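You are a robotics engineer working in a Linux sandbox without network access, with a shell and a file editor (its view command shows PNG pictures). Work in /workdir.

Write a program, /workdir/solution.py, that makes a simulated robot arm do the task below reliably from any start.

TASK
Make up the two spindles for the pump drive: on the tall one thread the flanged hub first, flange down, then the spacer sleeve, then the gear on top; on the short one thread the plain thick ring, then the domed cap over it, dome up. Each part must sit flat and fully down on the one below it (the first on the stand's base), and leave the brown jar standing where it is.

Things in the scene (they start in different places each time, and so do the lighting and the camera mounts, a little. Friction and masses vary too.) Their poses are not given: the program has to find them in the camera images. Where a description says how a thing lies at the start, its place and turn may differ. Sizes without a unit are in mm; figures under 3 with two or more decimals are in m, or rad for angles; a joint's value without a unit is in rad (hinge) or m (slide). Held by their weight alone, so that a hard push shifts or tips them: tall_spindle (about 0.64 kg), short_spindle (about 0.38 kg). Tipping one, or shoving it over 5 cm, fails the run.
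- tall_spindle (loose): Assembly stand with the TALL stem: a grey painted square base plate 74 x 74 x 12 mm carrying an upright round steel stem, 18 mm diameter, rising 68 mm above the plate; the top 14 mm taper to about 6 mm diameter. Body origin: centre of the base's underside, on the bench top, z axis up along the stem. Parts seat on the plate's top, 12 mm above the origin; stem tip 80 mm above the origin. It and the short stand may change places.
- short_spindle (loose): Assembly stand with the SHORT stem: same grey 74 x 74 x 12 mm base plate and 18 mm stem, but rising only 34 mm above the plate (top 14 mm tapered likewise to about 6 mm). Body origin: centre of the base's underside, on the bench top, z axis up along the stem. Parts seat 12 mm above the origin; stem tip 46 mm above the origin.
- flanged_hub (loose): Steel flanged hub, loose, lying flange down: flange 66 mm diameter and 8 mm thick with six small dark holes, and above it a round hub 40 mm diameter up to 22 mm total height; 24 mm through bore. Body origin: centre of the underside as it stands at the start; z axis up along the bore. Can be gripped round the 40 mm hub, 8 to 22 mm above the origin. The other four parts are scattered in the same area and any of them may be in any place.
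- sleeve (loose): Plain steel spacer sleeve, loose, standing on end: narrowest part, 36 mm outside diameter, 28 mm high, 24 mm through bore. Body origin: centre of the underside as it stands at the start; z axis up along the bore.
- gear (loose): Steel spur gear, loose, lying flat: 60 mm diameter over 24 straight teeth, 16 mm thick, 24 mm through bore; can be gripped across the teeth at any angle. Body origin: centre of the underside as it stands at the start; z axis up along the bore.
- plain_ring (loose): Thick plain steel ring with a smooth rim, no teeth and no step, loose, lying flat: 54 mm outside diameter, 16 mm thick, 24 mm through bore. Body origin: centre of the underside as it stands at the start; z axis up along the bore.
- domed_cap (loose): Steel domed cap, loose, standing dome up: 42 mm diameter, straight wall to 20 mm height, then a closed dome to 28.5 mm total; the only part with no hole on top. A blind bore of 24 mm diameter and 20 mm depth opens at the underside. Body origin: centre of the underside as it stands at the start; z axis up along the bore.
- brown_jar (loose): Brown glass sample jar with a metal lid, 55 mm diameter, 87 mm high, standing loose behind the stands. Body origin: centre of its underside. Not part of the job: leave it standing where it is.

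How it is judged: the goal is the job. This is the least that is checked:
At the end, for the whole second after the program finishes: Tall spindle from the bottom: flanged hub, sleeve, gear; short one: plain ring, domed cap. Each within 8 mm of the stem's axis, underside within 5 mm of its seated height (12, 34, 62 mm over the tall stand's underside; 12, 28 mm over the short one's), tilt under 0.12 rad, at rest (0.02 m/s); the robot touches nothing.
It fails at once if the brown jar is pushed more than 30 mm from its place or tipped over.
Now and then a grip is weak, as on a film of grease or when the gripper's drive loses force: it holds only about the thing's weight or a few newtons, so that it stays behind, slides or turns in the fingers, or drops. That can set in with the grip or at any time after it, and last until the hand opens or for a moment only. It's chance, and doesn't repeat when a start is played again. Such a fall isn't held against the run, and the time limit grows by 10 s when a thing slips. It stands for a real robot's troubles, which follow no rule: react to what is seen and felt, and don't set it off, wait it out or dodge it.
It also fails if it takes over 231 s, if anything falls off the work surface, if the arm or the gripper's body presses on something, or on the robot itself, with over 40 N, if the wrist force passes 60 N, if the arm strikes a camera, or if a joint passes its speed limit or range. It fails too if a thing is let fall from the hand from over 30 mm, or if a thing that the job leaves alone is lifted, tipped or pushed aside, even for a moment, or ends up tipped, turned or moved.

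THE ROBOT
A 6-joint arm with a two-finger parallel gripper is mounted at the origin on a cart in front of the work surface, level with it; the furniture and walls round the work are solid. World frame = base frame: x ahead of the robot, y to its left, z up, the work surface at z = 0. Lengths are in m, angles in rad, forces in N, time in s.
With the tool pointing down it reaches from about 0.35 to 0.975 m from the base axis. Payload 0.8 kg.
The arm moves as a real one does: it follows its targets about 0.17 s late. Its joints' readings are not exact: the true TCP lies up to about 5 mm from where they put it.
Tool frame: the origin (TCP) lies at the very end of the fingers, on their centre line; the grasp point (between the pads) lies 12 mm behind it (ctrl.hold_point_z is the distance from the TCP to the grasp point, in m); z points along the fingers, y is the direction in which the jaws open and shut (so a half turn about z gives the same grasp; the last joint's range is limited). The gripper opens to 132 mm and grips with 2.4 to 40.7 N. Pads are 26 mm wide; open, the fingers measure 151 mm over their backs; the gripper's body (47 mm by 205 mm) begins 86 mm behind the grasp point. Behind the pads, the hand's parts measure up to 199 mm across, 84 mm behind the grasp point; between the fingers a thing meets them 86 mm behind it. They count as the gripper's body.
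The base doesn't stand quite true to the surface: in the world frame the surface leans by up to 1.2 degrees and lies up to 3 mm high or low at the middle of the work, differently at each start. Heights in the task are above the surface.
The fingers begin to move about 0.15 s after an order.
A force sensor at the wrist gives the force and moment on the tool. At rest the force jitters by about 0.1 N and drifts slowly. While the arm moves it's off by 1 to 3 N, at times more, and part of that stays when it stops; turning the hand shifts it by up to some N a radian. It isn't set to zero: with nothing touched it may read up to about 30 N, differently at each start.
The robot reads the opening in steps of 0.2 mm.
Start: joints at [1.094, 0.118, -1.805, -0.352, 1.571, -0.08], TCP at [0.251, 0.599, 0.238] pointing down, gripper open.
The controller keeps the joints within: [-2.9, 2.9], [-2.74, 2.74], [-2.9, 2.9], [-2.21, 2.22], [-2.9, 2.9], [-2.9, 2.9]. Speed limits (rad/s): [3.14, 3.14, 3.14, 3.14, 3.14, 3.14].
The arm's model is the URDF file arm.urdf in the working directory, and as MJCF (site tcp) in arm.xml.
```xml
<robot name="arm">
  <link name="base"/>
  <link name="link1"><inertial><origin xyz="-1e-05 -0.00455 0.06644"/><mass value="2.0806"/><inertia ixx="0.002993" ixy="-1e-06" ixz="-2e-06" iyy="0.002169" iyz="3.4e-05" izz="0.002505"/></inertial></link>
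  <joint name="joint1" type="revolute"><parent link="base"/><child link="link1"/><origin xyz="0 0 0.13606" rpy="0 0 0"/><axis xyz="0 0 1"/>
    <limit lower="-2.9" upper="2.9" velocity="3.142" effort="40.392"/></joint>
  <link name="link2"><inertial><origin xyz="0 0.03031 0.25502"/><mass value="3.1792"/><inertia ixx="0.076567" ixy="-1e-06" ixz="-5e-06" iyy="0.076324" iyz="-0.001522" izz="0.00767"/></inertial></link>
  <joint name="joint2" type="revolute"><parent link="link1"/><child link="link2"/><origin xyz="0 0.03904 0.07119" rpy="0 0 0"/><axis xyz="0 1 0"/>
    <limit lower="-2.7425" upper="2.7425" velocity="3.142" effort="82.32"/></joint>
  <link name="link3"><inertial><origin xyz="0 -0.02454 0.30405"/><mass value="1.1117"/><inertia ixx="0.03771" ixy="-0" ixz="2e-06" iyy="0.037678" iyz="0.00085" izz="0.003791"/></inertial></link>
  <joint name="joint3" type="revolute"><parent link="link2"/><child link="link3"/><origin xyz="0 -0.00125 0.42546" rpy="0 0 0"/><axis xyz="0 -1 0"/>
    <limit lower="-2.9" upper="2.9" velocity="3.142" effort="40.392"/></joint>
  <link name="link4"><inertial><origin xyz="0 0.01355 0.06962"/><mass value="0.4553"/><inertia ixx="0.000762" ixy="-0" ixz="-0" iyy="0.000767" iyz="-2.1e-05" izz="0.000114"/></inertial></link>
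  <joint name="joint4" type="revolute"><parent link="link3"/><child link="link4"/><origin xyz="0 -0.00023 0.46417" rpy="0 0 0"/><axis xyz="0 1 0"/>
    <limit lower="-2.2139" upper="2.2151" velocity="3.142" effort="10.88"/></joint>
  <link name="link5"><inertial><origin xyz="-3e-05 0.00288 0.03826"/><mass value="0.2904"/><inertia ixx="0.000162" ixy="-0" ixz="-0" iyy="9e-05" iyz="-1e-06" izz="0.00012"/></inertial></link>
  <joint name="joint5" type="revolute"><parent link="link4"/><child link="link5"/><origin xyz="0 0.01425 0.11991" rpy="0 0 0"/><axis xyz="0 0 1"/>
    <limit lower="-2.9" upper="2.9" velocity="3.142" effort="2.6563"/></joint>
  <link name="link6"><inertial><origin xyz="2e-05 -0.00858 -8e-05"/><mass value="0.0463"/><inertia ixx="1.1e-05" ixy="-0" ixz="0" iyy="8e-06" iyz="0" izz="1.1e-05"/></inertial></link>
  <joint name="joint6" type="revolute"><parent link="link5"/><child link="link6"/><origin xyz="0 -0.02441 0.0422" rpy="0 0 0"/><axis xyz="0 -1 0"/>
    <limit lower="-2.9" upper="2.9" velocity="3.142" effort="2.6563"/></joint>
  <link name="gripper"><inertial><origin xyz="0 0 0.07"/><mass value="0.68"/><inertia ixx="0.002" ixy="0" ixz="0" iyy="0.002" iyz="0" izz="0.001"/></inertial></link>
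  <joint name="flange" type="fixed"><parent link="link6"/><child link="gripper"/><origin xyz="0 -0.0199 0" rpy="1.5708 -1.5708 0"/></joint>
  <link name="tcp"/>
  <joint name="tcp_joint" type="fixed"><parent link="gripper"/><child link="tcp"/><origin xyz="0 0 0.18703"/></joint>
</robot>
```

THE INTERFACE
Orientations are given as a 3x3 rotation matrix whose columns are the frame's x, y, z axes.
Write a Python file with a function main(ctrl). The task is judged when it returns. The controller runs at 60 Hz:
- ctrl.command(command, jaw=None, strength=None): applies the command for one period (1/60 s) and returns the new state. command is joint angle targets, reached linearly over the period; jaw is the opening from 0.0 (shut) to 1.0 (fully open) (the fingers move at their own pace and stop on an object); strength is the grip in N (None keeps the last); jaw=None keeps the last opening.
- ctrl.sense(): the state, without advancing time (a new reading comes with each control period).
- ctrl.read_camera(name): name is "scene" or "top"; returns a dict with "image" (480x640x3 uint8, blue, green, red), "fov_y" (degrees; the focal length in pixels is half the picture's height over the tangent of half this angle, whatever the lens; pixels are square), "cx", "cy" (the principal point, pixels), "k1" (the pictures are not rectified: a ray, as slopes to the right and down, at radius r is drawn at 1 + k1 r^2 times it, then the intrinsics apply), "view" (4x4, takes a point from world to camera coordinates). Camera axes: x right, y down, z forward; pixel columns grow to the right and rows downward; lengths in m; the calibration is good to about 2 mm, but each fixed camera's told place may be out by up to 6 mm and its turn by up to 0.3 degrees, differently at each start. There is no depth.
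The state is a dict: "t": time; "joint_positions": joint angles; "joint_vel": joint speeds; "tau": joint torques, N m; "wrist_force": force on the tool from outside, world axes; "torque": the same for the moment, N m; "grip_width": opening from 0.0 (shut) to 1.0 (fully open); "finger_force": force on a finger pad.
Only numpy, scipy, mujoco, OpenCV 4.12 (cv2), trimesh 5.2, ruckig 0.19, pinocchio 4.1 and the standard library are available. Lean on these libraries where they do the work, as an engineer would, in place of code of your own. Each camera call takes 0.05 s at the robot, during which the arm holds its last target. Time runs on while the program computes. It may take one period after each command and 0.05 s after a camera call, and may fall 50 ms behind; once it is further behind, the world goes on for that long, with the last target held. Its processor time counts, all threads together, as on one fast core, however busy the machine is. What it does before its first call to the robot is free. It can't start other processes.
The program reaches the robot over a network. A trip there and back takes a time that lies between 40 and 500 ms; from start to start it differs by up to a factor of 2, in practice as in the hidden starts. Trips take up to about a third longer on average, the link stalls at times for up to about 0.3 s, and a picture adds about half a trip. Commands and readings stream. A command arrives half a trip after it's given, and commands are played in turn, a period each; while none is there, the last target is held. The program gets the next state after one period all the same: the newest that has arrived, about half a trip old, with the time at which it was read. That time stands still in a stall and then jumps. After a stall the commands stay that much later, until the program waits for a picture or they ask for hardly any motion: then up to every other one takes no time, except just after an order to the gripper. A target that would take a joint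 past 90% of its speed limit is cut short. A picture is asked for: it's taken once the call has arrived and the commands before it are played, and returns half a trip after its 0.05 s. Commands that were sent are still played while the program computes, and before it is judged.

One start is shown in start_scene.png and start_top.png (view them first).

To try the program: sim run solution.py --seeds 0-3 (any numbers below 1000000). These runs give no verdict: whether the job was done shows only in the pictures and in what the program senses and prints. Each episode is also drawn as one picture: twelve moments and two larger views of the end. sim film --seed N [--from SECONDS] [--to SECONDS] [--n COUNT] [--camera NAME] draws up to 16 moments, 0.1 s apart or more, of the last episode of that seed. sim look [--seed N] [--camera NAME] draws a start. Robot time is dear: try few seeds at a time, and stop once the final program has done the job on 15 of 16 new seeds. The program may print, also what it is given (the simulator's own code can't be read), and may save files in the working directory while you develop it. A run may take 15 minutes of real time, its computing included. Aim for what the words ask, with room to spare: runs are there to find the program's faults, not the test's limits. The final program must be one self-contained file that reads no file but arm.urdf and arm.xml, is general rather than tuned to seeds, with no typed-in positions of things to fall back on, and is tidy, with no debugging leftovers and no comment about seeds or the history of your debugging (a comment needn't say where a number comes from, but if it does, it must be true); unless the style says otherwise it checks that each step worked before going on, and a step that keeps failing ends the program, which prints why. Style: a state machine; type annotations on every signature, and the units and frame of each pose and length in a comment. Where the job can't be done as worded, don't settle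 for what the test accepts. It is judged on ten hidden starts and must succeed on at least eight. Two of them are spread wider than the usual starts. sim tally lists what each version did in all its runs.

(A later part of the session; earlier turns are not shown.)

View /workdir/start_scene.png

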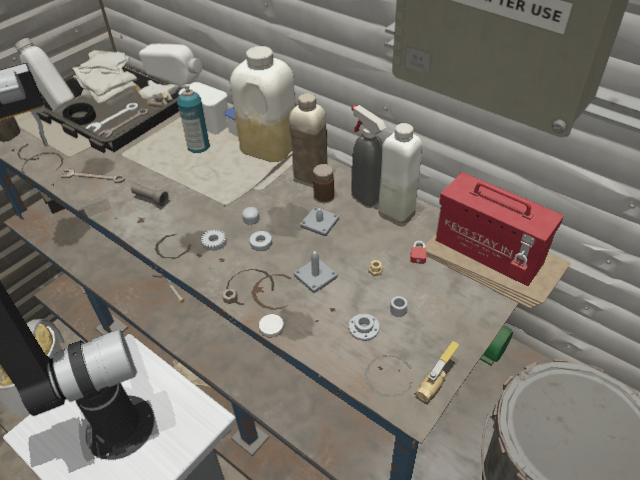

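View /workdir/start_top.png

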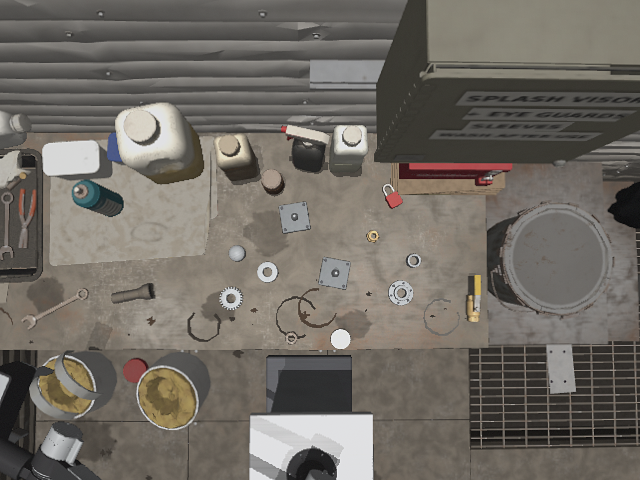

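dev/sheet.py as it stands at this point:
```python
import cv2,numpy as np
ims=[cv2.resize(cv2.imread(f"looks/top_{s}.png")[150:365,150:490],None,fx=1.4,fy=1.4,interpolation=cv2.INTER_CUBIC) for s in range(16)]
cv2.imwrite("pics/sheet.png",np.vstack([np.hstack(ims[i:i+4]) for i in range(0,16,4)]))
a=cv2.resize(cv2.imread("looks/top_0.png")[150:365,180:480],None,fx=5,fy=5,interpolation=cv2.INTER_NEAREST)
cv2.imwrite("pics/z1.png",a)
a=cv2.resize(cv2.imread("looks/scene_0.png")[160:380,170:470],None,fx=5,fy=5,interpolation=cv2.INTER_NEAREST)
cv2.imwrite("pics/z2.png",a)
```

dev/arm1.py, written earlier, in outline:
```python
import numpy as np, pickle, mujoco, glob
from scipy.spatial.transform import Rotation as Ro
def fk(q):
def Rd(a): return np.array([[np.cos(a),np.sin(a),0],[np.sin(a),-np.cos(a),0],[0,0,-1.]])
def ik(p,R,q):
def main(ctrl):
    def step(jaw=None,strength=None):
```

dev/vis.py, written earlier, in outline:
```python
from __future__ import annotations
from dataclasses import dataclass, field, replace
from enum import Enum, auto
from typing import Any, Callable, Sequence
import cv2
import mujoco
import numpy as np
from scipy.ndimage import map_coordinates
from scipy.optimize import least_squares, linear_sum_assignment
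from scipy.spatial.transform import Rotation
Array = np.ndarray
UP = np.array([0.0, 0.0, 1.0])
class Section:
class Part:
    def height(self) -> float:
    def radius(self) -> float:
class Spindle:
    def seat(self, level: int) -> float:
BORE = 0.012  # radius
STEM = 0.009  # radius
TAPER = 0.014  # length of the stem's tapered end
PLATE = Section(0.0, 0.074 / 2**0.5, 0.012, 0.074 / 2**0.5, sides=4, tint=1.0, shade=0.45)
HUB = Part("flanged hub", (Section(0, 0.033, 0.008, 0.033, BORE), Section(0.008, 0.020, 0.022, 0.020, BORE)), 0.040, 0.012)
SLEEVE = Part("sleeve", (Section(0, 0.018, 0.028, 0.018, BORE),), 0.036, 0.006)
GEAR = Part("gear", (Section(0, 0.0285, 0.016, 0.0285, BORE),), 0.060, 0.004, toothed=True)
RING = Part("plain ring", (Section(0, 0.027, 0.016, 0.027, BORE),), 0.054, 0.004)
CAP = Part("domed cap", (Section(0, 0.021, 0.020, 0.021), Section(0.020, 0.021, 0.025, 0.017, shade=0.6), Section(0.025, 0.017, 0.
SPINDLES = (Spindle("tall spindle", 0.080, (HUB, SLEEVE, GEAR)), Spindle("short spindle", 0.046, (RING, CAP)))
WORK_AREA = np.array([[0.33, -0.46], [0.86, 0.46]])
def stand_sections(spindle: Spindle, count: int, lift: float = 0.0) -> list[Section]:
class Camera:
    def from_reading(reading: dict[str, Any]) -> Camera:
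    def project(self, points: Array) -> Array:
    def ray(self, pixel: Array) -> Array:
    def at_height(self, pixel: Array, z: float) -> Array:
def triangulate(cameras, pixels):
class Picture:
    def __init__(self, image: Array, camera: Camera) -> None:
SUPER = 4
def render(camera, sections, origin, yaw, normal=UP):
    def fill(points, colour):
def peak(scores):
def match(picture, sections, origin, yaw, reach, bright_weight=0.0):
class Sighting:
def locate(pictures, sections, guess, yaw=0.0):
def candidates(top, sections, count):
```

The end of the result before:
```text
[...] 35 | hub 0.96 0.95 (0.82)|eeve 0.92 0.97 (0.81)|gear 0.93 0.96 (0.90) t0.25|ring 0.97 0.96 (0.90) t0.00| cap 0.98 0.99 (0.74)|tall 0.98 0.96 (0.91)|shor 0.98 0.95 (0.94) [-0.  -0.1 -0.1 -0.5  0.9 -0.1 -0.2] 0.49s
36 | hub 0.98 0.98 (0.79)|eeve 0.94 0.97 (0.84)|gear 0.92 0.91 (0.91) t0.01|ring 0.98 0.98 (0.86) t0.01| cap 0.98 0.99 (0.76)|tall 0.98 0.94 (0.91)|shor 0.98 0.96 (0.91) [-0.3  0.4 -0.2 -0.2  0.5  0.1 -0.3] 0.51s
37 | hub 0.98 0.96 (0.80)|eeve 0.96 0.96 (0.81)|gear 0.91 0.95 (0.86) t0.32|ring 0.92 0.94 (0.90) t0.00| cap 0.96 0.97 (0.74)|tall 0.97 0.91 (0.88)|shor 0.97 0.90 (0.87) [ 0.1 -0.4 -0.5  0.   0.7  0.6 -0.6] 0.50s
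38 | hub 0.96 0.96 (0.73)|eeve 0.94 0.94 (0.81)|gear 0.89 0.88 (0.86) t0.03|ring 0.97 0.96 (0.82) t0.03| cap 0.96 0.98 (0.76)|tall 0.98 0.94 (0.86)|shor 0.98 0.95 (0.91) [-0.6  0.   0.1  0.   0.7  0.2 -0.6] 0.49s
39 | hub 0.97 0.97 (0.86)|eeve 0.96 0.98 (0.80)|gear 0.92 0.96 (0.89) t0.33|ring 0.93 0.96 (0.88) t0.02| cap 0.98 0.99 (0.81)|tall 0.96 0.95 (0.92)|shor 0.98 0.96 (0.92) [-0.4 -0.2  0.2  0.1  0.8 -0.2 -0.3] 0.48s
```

```bash
cd /workdir; cat > dev/sheet.py <<'E'
import cv2,numpy as np,pickle
def ch(im):
    f=np.log(im.astype(np.float32)+8); c=f[...,0]-f[...,2]; c-=np.median(c)
    return cv2.cvtColor(np.clip(c*500+80,0,255).astype(np.uint8),8)
rows=[]
for s in (2,13,31,32,33,16):
    o=pickle.load(open(f"data/s{s}.pkl",'rb')); a=o['top'][0]['image'][140:370,130:510]; b=o['scene'][0]['image'][160:390,110:490]
    rows.append(np.hstack([a,ch(a),b,ch(b)]))
cv2.imwrite("pics/sheet.png",cv2.resize(np.vstack(rows),None,fx=1.3,fy=1.3))
E
python dev/sheet.py
```

View /workdir/pics/sheet.png

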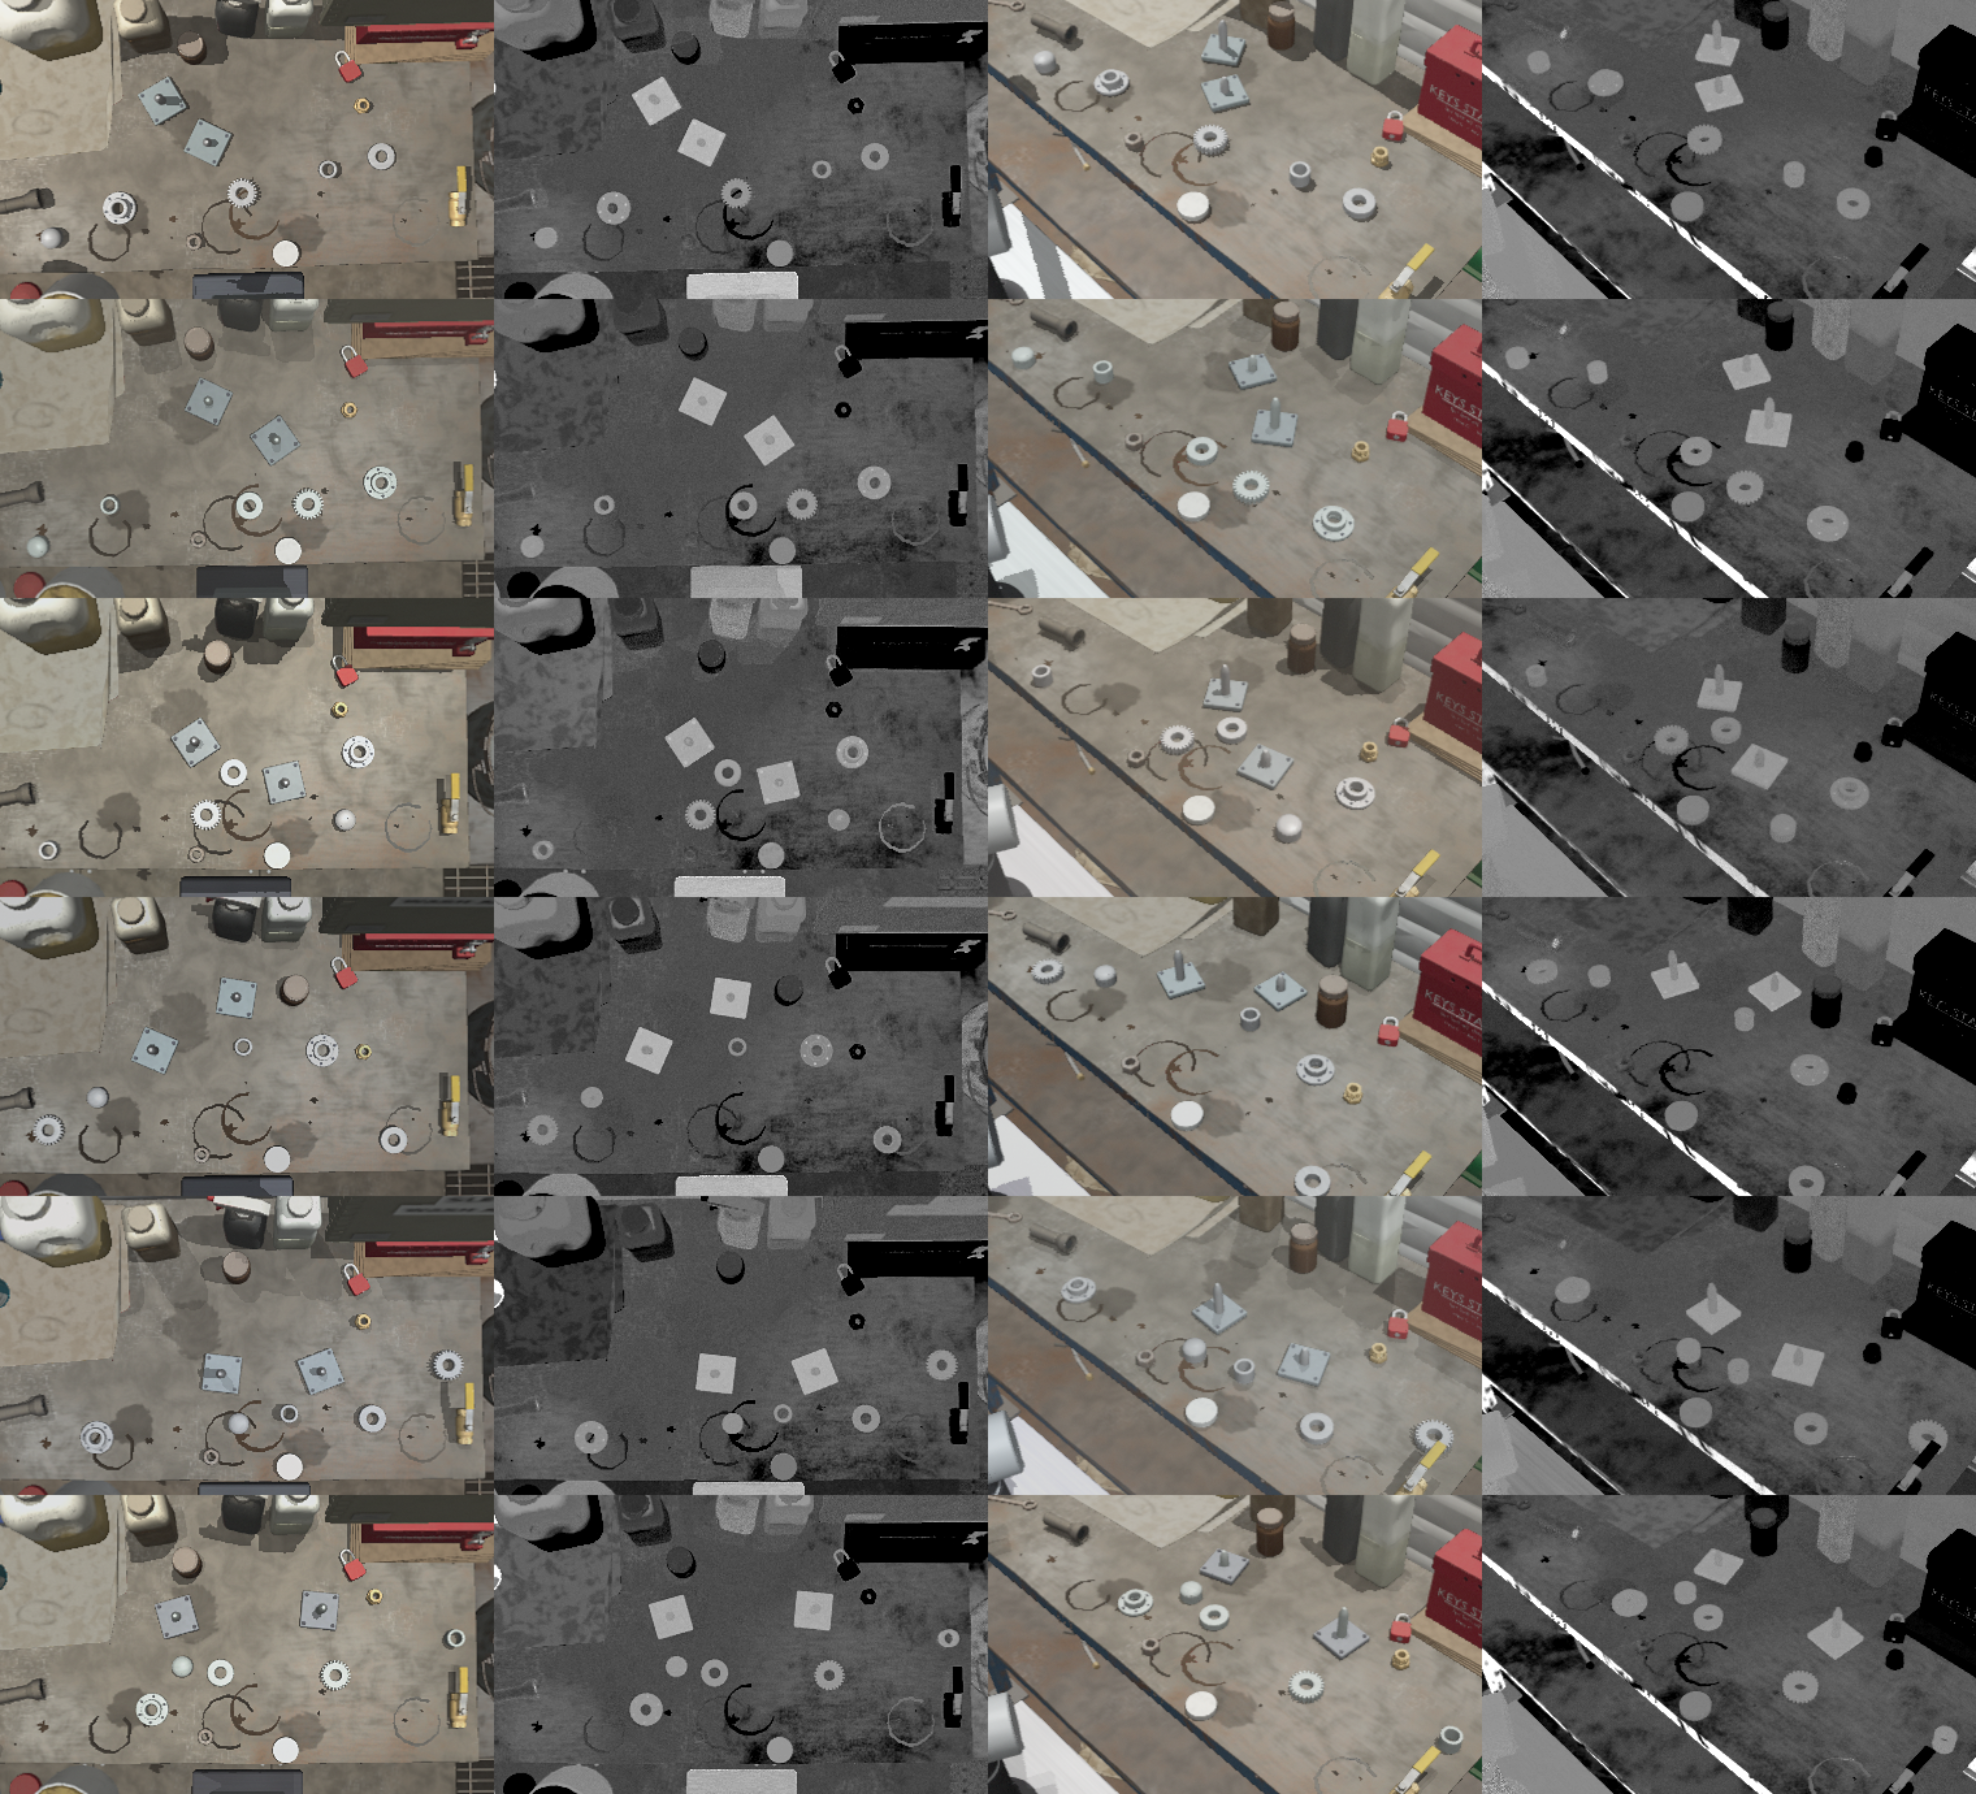

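```bash
cd /workdir; cat > dev/arm2.py <<'E'
import sys; sys.path.insert(0,'dev')
from arm1 import *
import vis
def main(ctrl):
    q=np.array([1.094, 0.118, -1.805, -0.352, 1.571, -0.08]); p,R=fk(q); a=np.arctan2(R[1,0],R[0,0])
    log=[]; st={'q':q,'p':p,'a':a}; pics=[]; touches=[]
    first=[ctrl.read_camera(n) for n in("top","scene")]
    P=[vis.Picture(r['image'],vis.Camera.from_reading(r)) for r in first]
    obj=[g[:2] for sp in vis.SPINDLES for pt in sp.parts for g,_ in vis.candidates(P[0],pt.sections,3)]+[g[:2] for g,_ in vis.candidates(P[0],vis.stand_sections(vis.SPINDLES[1],0),2)]
    obj=np.array(obj+[[.38,.06],[.38,-.06],[.63,-.14]])
    def step(jaw=None,strength=None):
        st['q']=ik(st['p'],Rd(st['a']),st['q']); s=ctrl.command(st['q'],jaw,strength); log.append((st['q'].copy(),st['p'].copy(),st['a'],dict(s))); return s
    def move(p,a,T,w=.7,jaw=None):
        p0,a0=st['p'].copy(),st['a']; n=int(T*60)
        for i in range(1,n+1):
            u=i/n; u=u**3*(10-15*u+6*u*u); st['p']=p0+(np.array(p)-p0)*u; st['a']=a0+(a-a0)*u; s=step(jaw)
        for i in range(int(w*60)): s=step()
        return s
    def pic():
        r=[ctrl.read_camera(n) for n in("top","scene")]; pics.append((r,dict(step())))
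    move([.5,.28,.13],0,1.8,jaw=0); pic()
    for c in ([.5,.25],[.58,0],[.5,-.27]):
        G=np.array([[c[0]+i*.01,c[1]+j*.01] for i in range(-6,7) for j in range(-6,7)])
        xy=G[np.argmax(np.linalg.norm(G[:,None]-obj,axis=2).min(1))]
        move([*xy,.13],0,1.3); pic()
        move([*xy,.017],0,1.0); pic()
        f0=np.mean([step()['wrist_force'] for i in range(10)],0)
        for i in range(500):
            st['p'][2]-=.005/60; s=step()
            if s['wrist_force'][2]-f0[2]>2: break
        touches.append(dict(s)); move([*xy,.13],0,1.0,0)
    for xyz,a in (([.5,-.27,.13],1.0),([.5,-.27,.13],-1.0),([.70,0,.13],0),([.45,0,.13],0),([.45,0,.13],1.57)):
        move(xyz,a,1.6); pic()
    move([.3,-.32,.42],.7,2,jaw=.6); pic()
    move([.3,-.32,.42],-.8,1.6); pic()
    pickle.dump((log,pics,touches,first),open("data/hand_%d.pkl"%int(abs(first[0]['view'][0,3])*1e6),"wb"))
E
sim run dev/arm2.py --seeds 1-3; ls data/hand*
python - <<'E'
import pickle,glob,cv2,numpy as np
log,pics,t,f=pickle.load(open(sorted(glob.glob('data/hand*'))[0],'rb'))
cv2.imwrite('pics/z1.png',np.hstack([cv2.resize(pics[i][0][1]['image'][100:420,160:480],None,fx=3,fy=3,interpolation=cv2.INTER_CUBIC) for i in(-2,-1)]))
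E
```

View /workdir/pics/z1.png

```text
seed 1: ran (57.47 s, 0.23 s of it while the program computed)
  peaks (forces smoothed over 0.04 s; joint_speed as a share of its limit): {'wrist_N': 17.35, 'joint_speed': 0.74}
seed 2: ran (58.48 s, 0.08 s of it while the program computed)
  peaks (forces smoothed over 0.04 s; joint_speed as a share of its limit): {'wrist_N': 19.9, 'joint_speed': 0.74}
seed 3: ran (65.62 s, 0.13 s of it while the program computed)
  peaks (forces smoothed over 0.04 s; joint_speed as a share of its limit): {'wrist_N': 22.53, 'joint_speed': 0.74}
seed 1 drawn, picture: /workdir/pics/film_44_1.png
seed 2 drawn, picture: /workdir/pics/film_44_2.png
seed 3 drawn, picture: /workdir/pics/film_44_3.png
3 run
data/hand_13198.pkl
data/hand_13683.pkl
data/hand_24849.pkl
```

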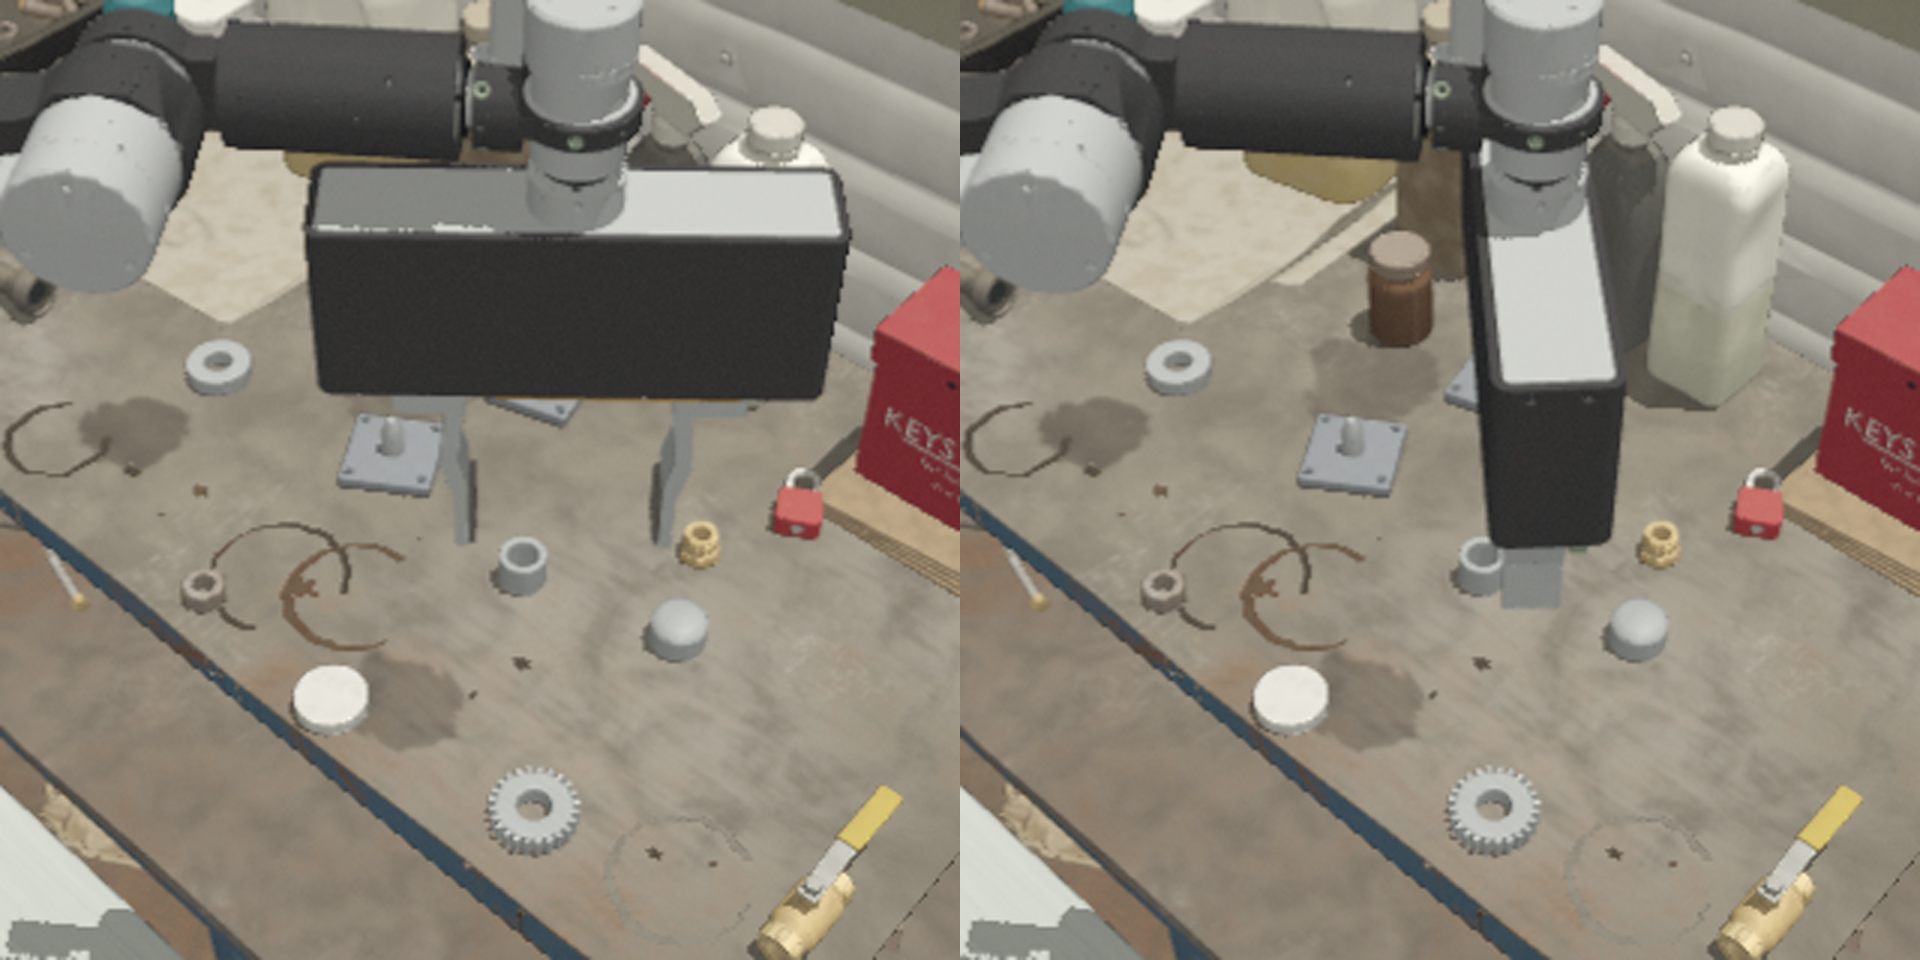

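```bash
cd /workdir; cat > dev/t2.py <<'E'
import sys,pickle,glob; sys.path.insert(0,'dev')
from vis import *
import arm1; from arm1 import fk,m,d
np.set_printoptions(linewidth=200,suppress=True,precision=2)
H=0.175; HL=0.0995; HW=0.0205
def edge_points(HL,HW):
    ys=np.r_[np.arange(0.035,HL-0.004,0.004)]; ys=np.r_[ys,-ys]; xs=np.linspace(-HW+.004,HW-.004,16)
    P=[];N=[]
    for s in(1,-1):
        P+=[[s*HW,y,-H] for y in ys]; N+=[[s,0,0]]*len(ys)
        P+=[[x,s*HL,-H] for x in xs]; N+=[[0,s,0]]*len(xs)
    return np.array(P),np.array(N,float)
def sight(pic,q,dims=False):
    p,R=fk(q); P,N=edge_points(HL,HW); W=p+P@R.T; cam=pic.camera
    # occlusion
    vis=np.ones(len(W),bool)
    wr=d.xpos[6].copy()
    for a,b,r in ((d.xpos[3],d.xpos[4],.045),(d.xpos[4],d.xpos[4]+d.xmat[4].reshape(3,3)[:,2]*.165+d.xmat[4].reshape(3,3)[:,1]*.014,.030),(p-R[:,2]*.18,p-R[:,2]*.27,.030)):
        C=np.linspace(a,b,40); D=cam.centre-W; D/=np.linalg.norm(D,axis=1)[:,None]
        vis&=np.linalg.norm(np.cross(C[None]-W[:,None],D[:,None]),axis=2).min(1)>r
    W,N,P=W[vis],N[vis],P[vis]
    u=cam.project(W); t=cam.project(W+1e-3*np.cross(N@R.T,R[:,2]))-u; n=np.c_[t[:,1],-t[:,0]]; n/=np.linalg.norm(n,axis=1)[:,None]
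    o=cam.project(W+1e-3*N@R.T)-u; k=(o*n).sum(1); n*=np.sign(k)[:,None]; k=abs(k)
    lum=np.exp(pic.bright)
    S=lambda im,x: map_coordinates(im,[x[...,1],x[...,0]],order=1,mode='nearest')
    g=np.stack(np.meshgrid(np.arange(-12,13.),np.arange(-12,13.)),-1).reshape(-1,1,2)
    sc=np.clip(S(pic.bright,u+g-n)-S(pic.bright,u+g+n),-.2,.7).mean(1); sh=g[np.argmax(sc),0].copy()
    for it in range(3):
        off=np.arange(-1.5,1.51,.25); X=(u+sh)[:,None]+off[None,:,None]*n[:,None]
        G=S(lum,X-.6*n[:,None])-S(lum,X+.6*n[:,None]); gm=G.max(1)
        w=np.clip(G-.5*gm[:,None],0,None); e=(w*off).sum(1)/np.maximum(w.sum(1),1e-6)
        ok=(gm>20)&(abs(e)<1.0)
        A=np.c_[n,k*abs(N[:,0]),k*abs(N[:,1])] if dims else n
        x=np.linalg.lstsq(A[ok],e[ok],rcond=None)[0]; sh+=x[:2]
    c=p-R[:,2]*H
    return cam.project(c)+sh,c,sc.max(),ok.sum(),vis.sum(),(e-A@x)[ok].std(),x[2:]
if __name__=="__main__":
  for f in sorted(glob.glob('data/hand*')):
    log,pics,T,first=pickle.load(open(f,'rb')); print(f)
    for r,s in pics:
        P=[Picture(x['image'],Camera.from_reading(x)) for x in r]
        o=[sight(p,s['joint_positions']) for p in P]; o2=[sight(p,s['joint_positions'],1) for p in P]
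        X=triangulate([p.camera for p in P],[x[0] for x in o])
        print(o[0][1]*1e3,(X-o[0][1])*1e3,np.array([x[2:6] for x in o]).ravel(),o2[0][6],o2[1][6])
E
python dev/t2.py
```

```text
data/hand_13198.pkl
[499.95 279.63 304.7 ] [-2.44  5.64 10.71] [ 0.57 68.   87.    0.47  0.65 55.   55.    0.25] [-0.02 -0.46] [-0.73 -0.57]
[440.09 309.97 305.04] [-1.43  3.16 10.98] [ 0.64 70.   87.    0.34  0.61 56.   56.    0.3 ] [-0.7 -0.5] [-0.8  -0.55]
[440.06 309.94 192.02] [-0.84  3.24 10.19] [ 0.68 77.   88.    0.33  0.55 66.   66.    0.29] [-1.06 -0.46] [-0.7  -1.03]
[600.01 -29.89 304.98] [-1.58  3.39  9.6 ] [ 0.64 86.   96.    0.31  0.7  48.   48.    0.21] [-0.93 -0.69] [0. 0.]
[600.02 -29.86 192.02] [-1.69  4.23  9.28] [ 0.63 85.   96.    0.3   0.61 67.   67.    0.2 ] [-0.91 -0.6 ] [-0.88 -0.51]
[ 470.04 -329.96  304.94] [-1.03  4.15  8.49] [ 0.67 64.   83.    0.27  0.67 48.   48.    0.31] [-0.68 -1.05] [69.24  0.  ]
[ 470.07 -329.91  191.99] [-0.85  5.08  8.26] [ 0.67 73.   85.    0.27  0.68 51.   55.    0.27] [-0.76 -0.96] [-1.23 -0.53]
[ 500.01 -269.89  305.3 ] [-0.33  5.34  6.36] [ 0.55 43.   66.    0.27  0.66 70.   70.    0.3 ] [-1.06 -0.58] [-0.7  -1.16]
[ 500.03 -269.89  305.32] [-0.59  4.19  8.5 ] [ 0.65 74.   82.    0.34  0.59 48.   48.    0.32] [-0.74 -0.45] [0. 0.]
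[700.    -0.12 304.98] [-1.57  4.23  8.73] [ 0.68 80.   96.    0.32  0.62 47.   47.    0.21] [-0.82 -0.54] [0. 0.]
[450.    -0.05 304.96] [-0.    4.06  9.01] [ 0.67 81.   96.    0.35  0.7  48.   48.    0.23] [-0.76 -0.58] [-0.95  3.59]
[449.99  -0.06 305.03] [-0.89  4.8   8.6 ] [ 0.68 46.   48.    0.33  0.66 72.   72.    0.26] [0. 0.] [-0.68 -1.51]
[ 300.06 -319.97  594.96] [0.42 2.81 6.6 ] [ 0.53 47.   70.    0.37  0.61 96.   96.    0.18] [-0.86 -0.44] [-1.08 -0.45]
[ 300.06 -319.96  594.96] [0.78 2.11 7.66] [ 0.61 41.   57.    0.32  0.53 32.   48.    0.27] [-0.97 -0.21] [0. 0.]
data/hand_13683.pkl
[499.93 280.14 304.98] [-1.12 -1.93  7.64] [ 0.6  72.   85.    0.32  0.61 54.   54.    0.29] [-0.61 -0.35] [-0.68 -1.44]
[440.   190.01 304.99] [-1.28 -2.11  8.79] [ 0.66 78.   91.    0.39  0.64 49.   49.    0.22] [-0.74 -0.07] [-1.12 -0.35]
[440.   189.98 191.99] [-2.09 -3.45  9.32] [ 0.64 86.   91.    0.43  0.56 66.   66.    0.29] [-0.71 -0.02] [-0.92 -1.46]
[529.99  -9.92 304.96] [-1.39 -1.82 10.35] [ 0.61 82.   96.    0.37  0.68 47.   47.    0.2 ] [-0.69 -0.07] [0. 0.]
[529.99 -10.3  192.03] [-1.32 -2.35 10.46] [ 0.64 92.   96.    0.41  0.6  64.   64.    0.17] [-0.88 -0.12] [-0.65 -1.06]
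[ 439.85 -330.21  304.97] [ 1.07  0.48 10.04] [ 0.62 60.   84.    0.29  0.67 44.   48.    0.27] [0.22 0.05] [0. 0.]
[ 439.82 -330.24  192.04] [-1.33 -1.25 13.95] [ 0.66 68.   84.    0.25  0.68 48.   48.    0.3 ] [-0.53 -0.15] [0. 0.]
[ 500.06 -269.94  304.97] [-0.46 -0.86 10.33] [ 0.56 46.   64.    0.28  0.61 72.   72.    0.36] [-1.14 -0.69] [-0.47 -0.9 ]
[ 500.01 -269.98  304.92] [-0.76 -1.3  11.88] [ 0.66 75.   84.    0.42  0.65 47.   48.    0.3 ] [-0.58  0.14] [0. 0.]
[700.     0.21 305.03] [-2.08 -1.13  9.84] [ 0.67 80.   96.    0.37  0.59 47.   47.    0.25] [-0.59 -0.03] [0. 0.]
[449.99  -0.05 304.99] [-0.89 -1.95 10.07] [ 0.68 78.   96.    0.36  0.68 47.   47.    0.24] [-0.67  0.01] [0. 0.]
[450.01  -0.05 305.01] [-1.2  -1.24  9.05] [ 0.69 48.   48.    0.27  0.61 71.   73.    0.28] [0. 0.] [-0.49 -1.46]
[ 300.09 -319.95  594.94] [-0.46 -2.32  9.78] [ 0.5  40.   68.    0.39  0.63 96.   96.    0.2 ] [-0.96  0.19] [-1.09 -0.48]
[ 300.15 -319.91  594.9 ] [-0.24 -1.85 11.15] [ 0.59 49.   72.    0.28  0.54 36.   48.    0.26] [0.23 0.67] [   34.23 -1309.72]
data/hand_24849.pkl
[500.11 279.84 305.01] [0.88 8.41 7.62] [ 0.5  69.   85.    0.45  0.61 50.   50.    0.25] [-0.19  0.04] [-0.69 -0.16]
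[559.94 310.09 304.98] [1.75 5.22 8.16] [ 0.62 73.   83.    0.35  0.51 46.   51.    0.24] [-0.44  0.09] [-0.93 -1.14]
[559.95 310.12 192.04] [1.16 5.3  7.92] [ 0.59 82.   85.    0.42  0.46 61.   65.    0.25] [-0.79  0.35] [-0.76 -1.31]
[640.02 -19.99 304.9 ] [2.06 6.99 6.92] [ 0.66 81.   96.    0.42  0.67 47.   47.    0.22] [-0.43 -0.07] [0. 0.]
[639.99 -20.29 192.01] [1.1  4.75 8.59] [ 0.67 88.   96.    0.32  0.66 63.   64.    0.19] [-0.84 -0.3 ] [-0.58 -0.16]
[ 440.07 -329.93  304.99] [3.24 6.46 5.97] [ 0.65 60.   83.    0.25  0.59 47.   48.    0.3 ] [ 0.17 -0.29] [-49.75   0.  ]
[ 439.86 -330.21  192.02] [1.25 4.93 7.93] [ 0.69 73.   85.    0.35  0.62 47.   48.    0.27] [-0.55 -0.49] [-0.32  0.  ]
[ 500.02 -269.99  304.98] [1.47 4.69 6.96] [ 0.66 47.   64.    0.26  0.67 72.   72.    0.21] [-1.1  -0.91] [-1.11 -1.18]
[ 500.02 -269.99  304.97] [1.26 4.11 7.94] [ 0.68 75.   84.    0.34  0.6  47.   48.    0.31] [-0.83 -0.05] [0. 0.]
[700.01   0.07 305.03] [1.3  4.75 8.1 ] [ 0.65 84.   96.    0.36  0.56 44.   47.    0.22] [-0.84 -0.13] [0. 0.]
[450.    -0.12 304.98] [1.51 4.53 8.  ] [ 0.66 81.   96.    0.35  0.64 44.   47.    0.22] [-0.5  -0.11] [0. 0.]
[449.99  -0.12 304.99] [0.81 5.12 7.87] [ 0.6  48.   48.    0.31  0.64 73.   73.    0.25] [0. 0.] [-0.92 -1.46]
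[ 299.8  -320.19  594.96] [1.52 2.44 6.64] [ 0.57 54.   68.    0.35  0.59 96.   96.    0.22] [-0.68 -0.07] [-1.  -0.5]
[ 300.13 -319.9   594.95] [0.63 2.25 7.69] [ 0.64 64.   72.    0.43  0.58 33.   48.    0.2 ] [-0.88  0.14] [0. 0.]
numpy/_core/_methods.py:222: RuntimeWarning: Degrees of freedom <= 0 for slice
  ret = _var(a, axis=axis, dtype=dtype, out=out, ddof=ddof,
numpy/_core/_methods.py:180: RuntimeWarning: invalid value encountered in divide
  arrmean = um.true_divide(arrmean, div, out=arrmean,
numpy/_core/_methods.py:214: RuntimeWarning: invalid value encountered in scalar divide
  ret = ret.dtype.type(ret / rcount)
```

```bash
cd /workdir; cat > dev/t3.py <<'E'
import sys,pickle,glob; sys.path.insert(0,'dev')
import t2; from t2 import *
t2.H=0.184; t2.HL=0.099; t2.HW=0.0197
def corr(c,x): return replace(c,centre=c.centre+x[:3],rotation=c.rotation@Rotation.from_rotvec(x[3:]).as_matrix())
for f in sorted(glob.glob('data/hand*')):
    log,pics,T,first=pickle.load(open(f,'rb')); print(f)
    P=[Picture(x['image'],Camera.from_reading(x)) for x in first]; cams=[p.camera for p in P]
    obj=[max([locate(P,part.sections,g) for g,_ in candidates(P[0],part.sections,4)],key=lambda x:x.score) for part in(HUB,SLEEVE,RING,GEAR)]
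    obj+=[max([locate(P,stand_sections(sp,0),g,y) for g,y in candidates(P[0],stand_sections(sp,0),2)],key=lambda x:x.score) for sp in SPINDLES]
    hs=[]
    for r,s in pics[:-2]:
        o=[sight(Picture(x['image'],Camera.from_reading(x)),s['joint_positions']) for x in r]
        p,R=fk(s['joint_positions']); J=np.zeros((3,6)); Jr=np.zeros((3,6)); mujoco.mj_jac(m,d,J,Jr,o[0][1],7)
        hs.append(([x[0] for x in o],o[0][1],J))
    def res(x,show=False):
        C=[corr(c,x[6*i:6*i+6]) for i,c in enumerate(cams)]; dq=x[12:18]; pl=x[18:21]
        r=[x[0:3]/.0035,x[3:6]/.003,x[6:9]/.0035,x[9:12]/.003,dq/.002,pl/[.002,.012,.012]]
        for o in obj:
            X=triangulate(C,o.pixels); X[2]=pl@[1,X[0]-.55,X[1]]
            r+=[(c.project(X)-p)/.3 for c,p in zip(C,o.pixels)]
        for px,c,J in hs:
            X=triangulate(C,px); r+=[(X-c-J@dq)/.001,(C[0].project(X)-px[0])/.2]
            if show: print(c*1e3,r[-2],r[-1]*.2)
        return np.concatenate(r)
    x=least_squares(res,np.zeros(21),x_scale=1e-3).x; res(x,1); print(x*1e3)
    for s in T:
        p,R=fk(s['joint_positions']); J=np.zeros((3,6)); mujoco.mj_jac(m,d,J,None,p,7); p2=p+J@x[12:18]
        print('touch',p*1e3,'above plane',(p2[2]-x[18:21]@[1,p2[0]-.55,p2[1]])*1e3)
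E
python dev/t3.py
```

```text
data/hand_13198.pkl
[499.94 279.65 313.7 ] [ 0.04  2.51 -0.74] [ 0.38 -0.43]
[440.09 309.97 314.04] [-0.17 -0.47  0.27] [-0.08  0.1 ]
[440.06 309.94 201.02] [-0.09 -0.99  0.16] [-0.11  0.12]
[600.01 -29.89 313.98] [-0.13 -0.89  0.68] [-0.15  0.14]
[600.02 -29.86 201.02] [-0.   -0.17  0.22] [ 0. -0.]
[ 470.04 -329.96  313.94] [-0.34 -0.06  0.45] [-0.02  0.02]
[ 470.07 -329.91  200.99] [0.19 0.39 0.08] [-0.01  0.01]
[ 500.01 -269.89  314.3 ] [-0.15  0.87 -1.35] [-0.09  0.08]
[ 500.02 -269.89  314.32] [ 0.59 -0.28  0.06] [ 0.18 -0.15]
[700.    -0.12 313.98] [-0.15 -0.12  0.05] [ 0.01 -0.01]
[450.    -0.05 313.96] [ 0.45 -0.54  0.13] [-0.06  0.07]
[449.99  -0.06 314.03] [-0.28  0.16 -0.27] [ 0.06 -0.07]
[  3.28  -5.37  -0.33   1.51   0.68  -0.56  -2.79   0.51   0.55   1.98   0.55  -0.4    1.19   0.69  -1.1    0.18   0.09   0.     0.97 -11.41   1.67]
touch [440.32 310.07   5.2 ] above plane 1.583094908672051
touch [600.13 -29.91   3.04] above plane 1.7604195883865337
touch [ 470.23 -330.1     5.6 ] above plane 3.3646951284486257
data/hand_13683.pkl
[499.93 280.14 313.98] [ 0.34  0.08 -0.59] [ 0.03 -0.04]
[440.   190.01 313.99] [-0.05  0.21  0.09] [-0.09  0.1 ]
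[440.   189.98 200.99] [-0.5  -0.57 -0.18] [ 0.02 -0.02]
[529.99  -9.93 313.96] [-0.08 -0.15  0.59] [ 0. -0.]
[529.99 -10.3  201.03] [-0.19 -0.38  0.31] [ 0.12 -0.12]
[ 439.85 -330.22  313.97] [ 2.37  1.47 -1.89] [-0.18  0.15]
[ 439.82 -330.24  201.04] [-0.83 -0.29  1.56] [-0.06  0.05]
[ 500.06 -269.95  313.97] [-0.55 -0.18  0.03] [-0.06  0.05]
[ 500.02 -269.98  313.92] [-0.1  -0.6   0.72] [ 0.16 -0.13]
[700.     0.21 314.03] [ 0.06 -0.06 -0.26] [-0.05  0.05]
[450.    -0.05 313.99] [-0.08 -0.07  0.59] [-0.01  0.01]
[450.01  -0.04 314.01] [-0.22  0.64 -0.47] [ 0.14 -0.15]
[-0.8   1.76 -0.66 -1.9   0.34  1.53 -1.45 -2.92  1.42 -2.34 -0.42  1.29  1.13 -0.51 -0.82 -0.21  0.11  0.   -2.2  19.84  2.85]
touch [440.13 190.02  -1.44] above plane 2.351817979725159
touch [530.35  -9.86  -0.71] above plane 1.8696621861821916
touch [ 440.05 -329.8    -4.24] above plane 1.046730278701659
data/hand_24849.pkl
[500.12 279.83 314.01] [ 0.2   2.71 -0.68] [ 0.42 -0.48]
[559.94 310.09 313.98] [ 0.   -0.96  0.49] [-0.19  0.21]
[559.95 310.12 201.04] [ 0.02 -0.69 -0.15] [-0.07  0.08]
[640.02 -20.03 313.9 ] [ 0.83  1.63 -0.92] [ 0.31 -0.31]
[639.99 -20.29 201.01] [-0.42 -0.76  0.96] [-0.07  0.07]
[ 440.07 -329.94  313.99] [ 1.51  1.81 -1.34] [ 0.02 -0.02]
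[ 439.86 -330.21  201.02] [-0.54 -0.11  0.53] [-0.07  0.07]
[ 500.02 -269.99  313.98] [-0.7  -0.38 -0.01] [-0.13  0.12]
[ 500.02 -269.99  313.97] [-0.11 -0.95  0.27] [ 0.05 -0.05]
[700.01   0.07 314.03] [-0.17 -0.78  0.31] [-0.16  0.16]
[450.    -0.12 313.98] [-0.03 -0.77  0.4 ] [-0.1   0.12]
[449.99  -0.12 313.99] [-0.44 -0.18  0.16] [ 0.02 -0.02]
[-2.06 -2.82 -2.72 -0.3  -1.76 -0.01  0.27 -3.99  2.33  3.6   1.13  0.75  0.57  0.36 -0.54 -0.03  0.07  0.    0.03  4.79 13.78]
touch [560.14 310.19  10.11] above plane 5.2872615392149775
touch [639.89 -19.84   2.56] above plane 1.902780037968183
touch [ 440.07 -329.74   -2.65] above plane 1.9716835928194474
```

```bash
cd /workdir; cat > dev/t4.py <<'E'
import sys,pickle,time; sys.path.insert(0,'dev')
from vis import *
rows=[]
for s in (2,11,27,31,32,8):
    o=pickle.load(open(f"data/s{s}.pkl",'rb'))
    P=[Picture(o[n][0]['image'],Camera.from_reading(o[n][0])) for n in('top','scene')]
    obj=[max([locate(P,part.sections,g) for g,_ in candidates(P[0],part.sections,4)],key=lambda x:x.score) for part in(HUB,SLEEVE,RING,CAP)]
    obj+=[max([locate(P,stand_sections(sp,0),g,y) for g,y in candidates(P[0],stand_sections(sp,0),2)],key=lambda x:x.score) for sp in SPINDLES]
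    pts=np.array([x.origin for x in obj]); c=np.linalg.lstsq(np.c_[pts[:,:2],np.ones(6)],pts[:,2],rcond=None)[0]
    sh=np.mean([x.pixels[1]-P[1].camera.project(P[0].camera.at_height(x.pixels[0],x.origin[2])) for x in obj],0)
    X,Y=np.meshgrid(np.arange(.95,.3,-.002),np.arange(.5,-.5,-.002),indexing='ij'); G=np.stack([X,Y,c[0]*X+c[1]*Y+c[2]],-1)
    W=[cv2.remap(p.log,(p.camera.project(G)+k*sh).astype(np.float32),None,cv2.INTER_LINEAR) for k,p in enumerate(P)]
    W=[cv2.GaussianBlur(w,(0,0),1.2) for w in W]
    def dev(D):
        f=np.dstack([D.mean(2),2*(D[...,0]-D[...,2])])
        q=cv2.medianBlur(np.clip(f*100+128,0,255).astype(np.uint8)[...,[0,1,1]].copy(),61)[...,:2]
        return np.linalg.norm(f-(q-128.)/100,axis=2)
    par=dev(W[0]-W[1]); sal=dev(W[0])
    raw=np.linalg.norm((lambda D:np.dstack([D.mean(2),2*(D[...,0]-D[...,2])]))(W[0]-W[1]-np.median(W[0]-W[1],axis=(0,1))),axis=2)
    m=((raw>.13)&(sal>.13)).astype(np.uint8); m=cv2.morphologyEx(m,cv2.MORPH_OPEN,np.ones((2,2),np.uint8)); m=cv2.morphologyEx(m,cv2.MORPH_CLOSE,cv2.getStructuringElement(2,(7,7)))
    im=np.clip(np.exp(W[0]),0,255).astype(np.uint8); g=lambda a:cv2.cvtColor(np.clip(a*600,0,255).astype(np.uint8),8)
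    ov=im.copy(); ov[m>0]=(0,0,255)
    rows.append(np.hstack([im,g(raw),ov]))
cv2.imwrite('pics/z1.png',np.vstack(rows))
E
python dev/t4.py
```

View /workdir/pics/z1.png

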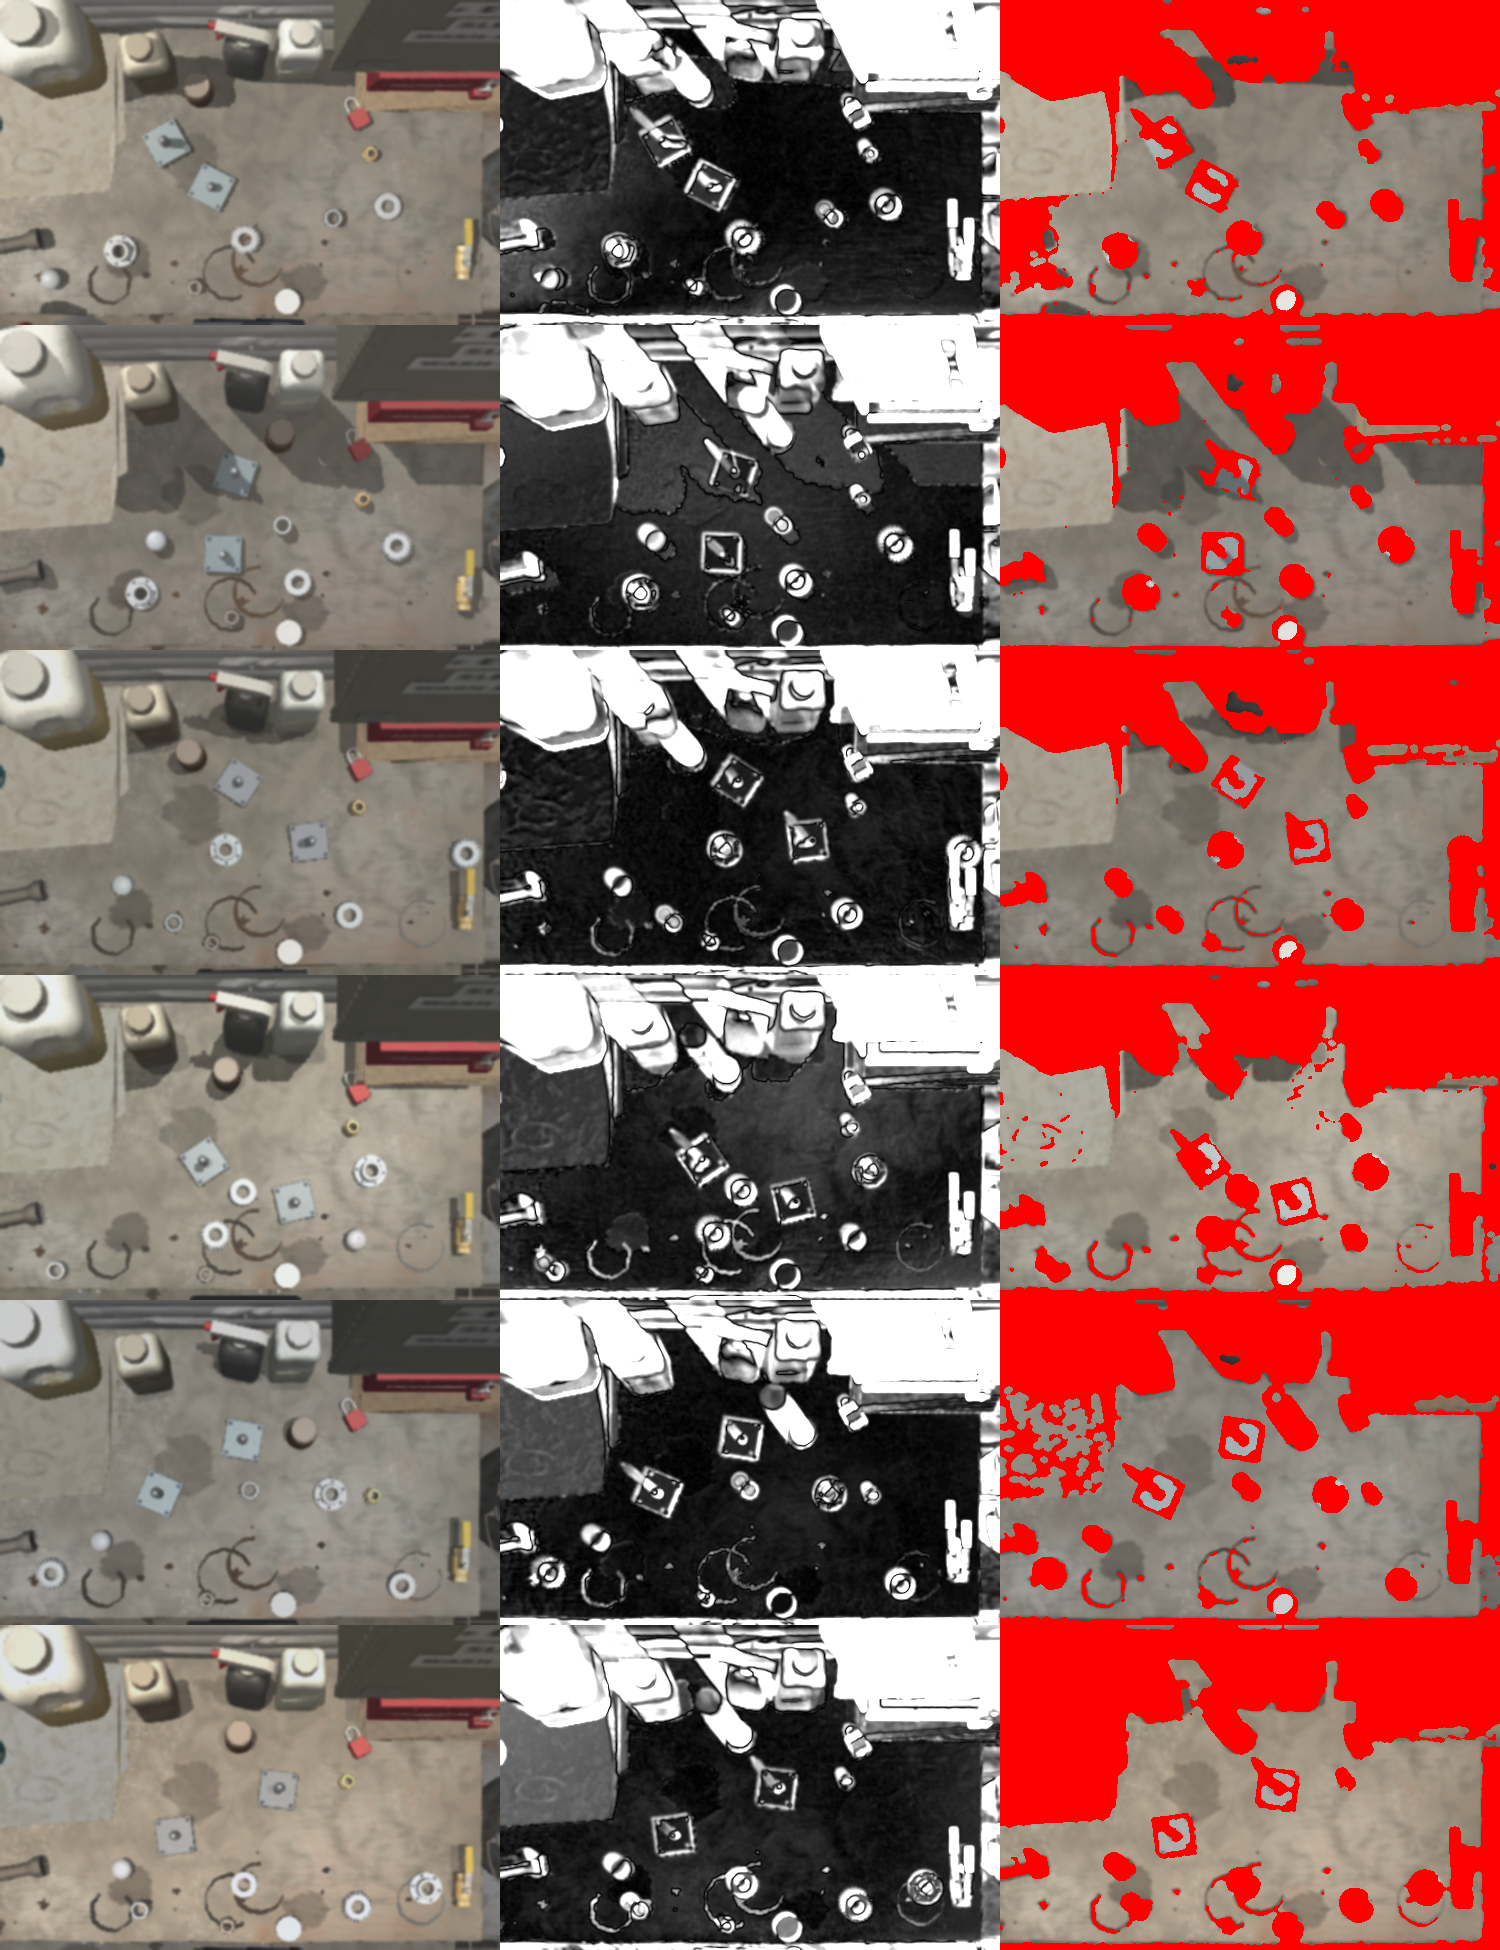

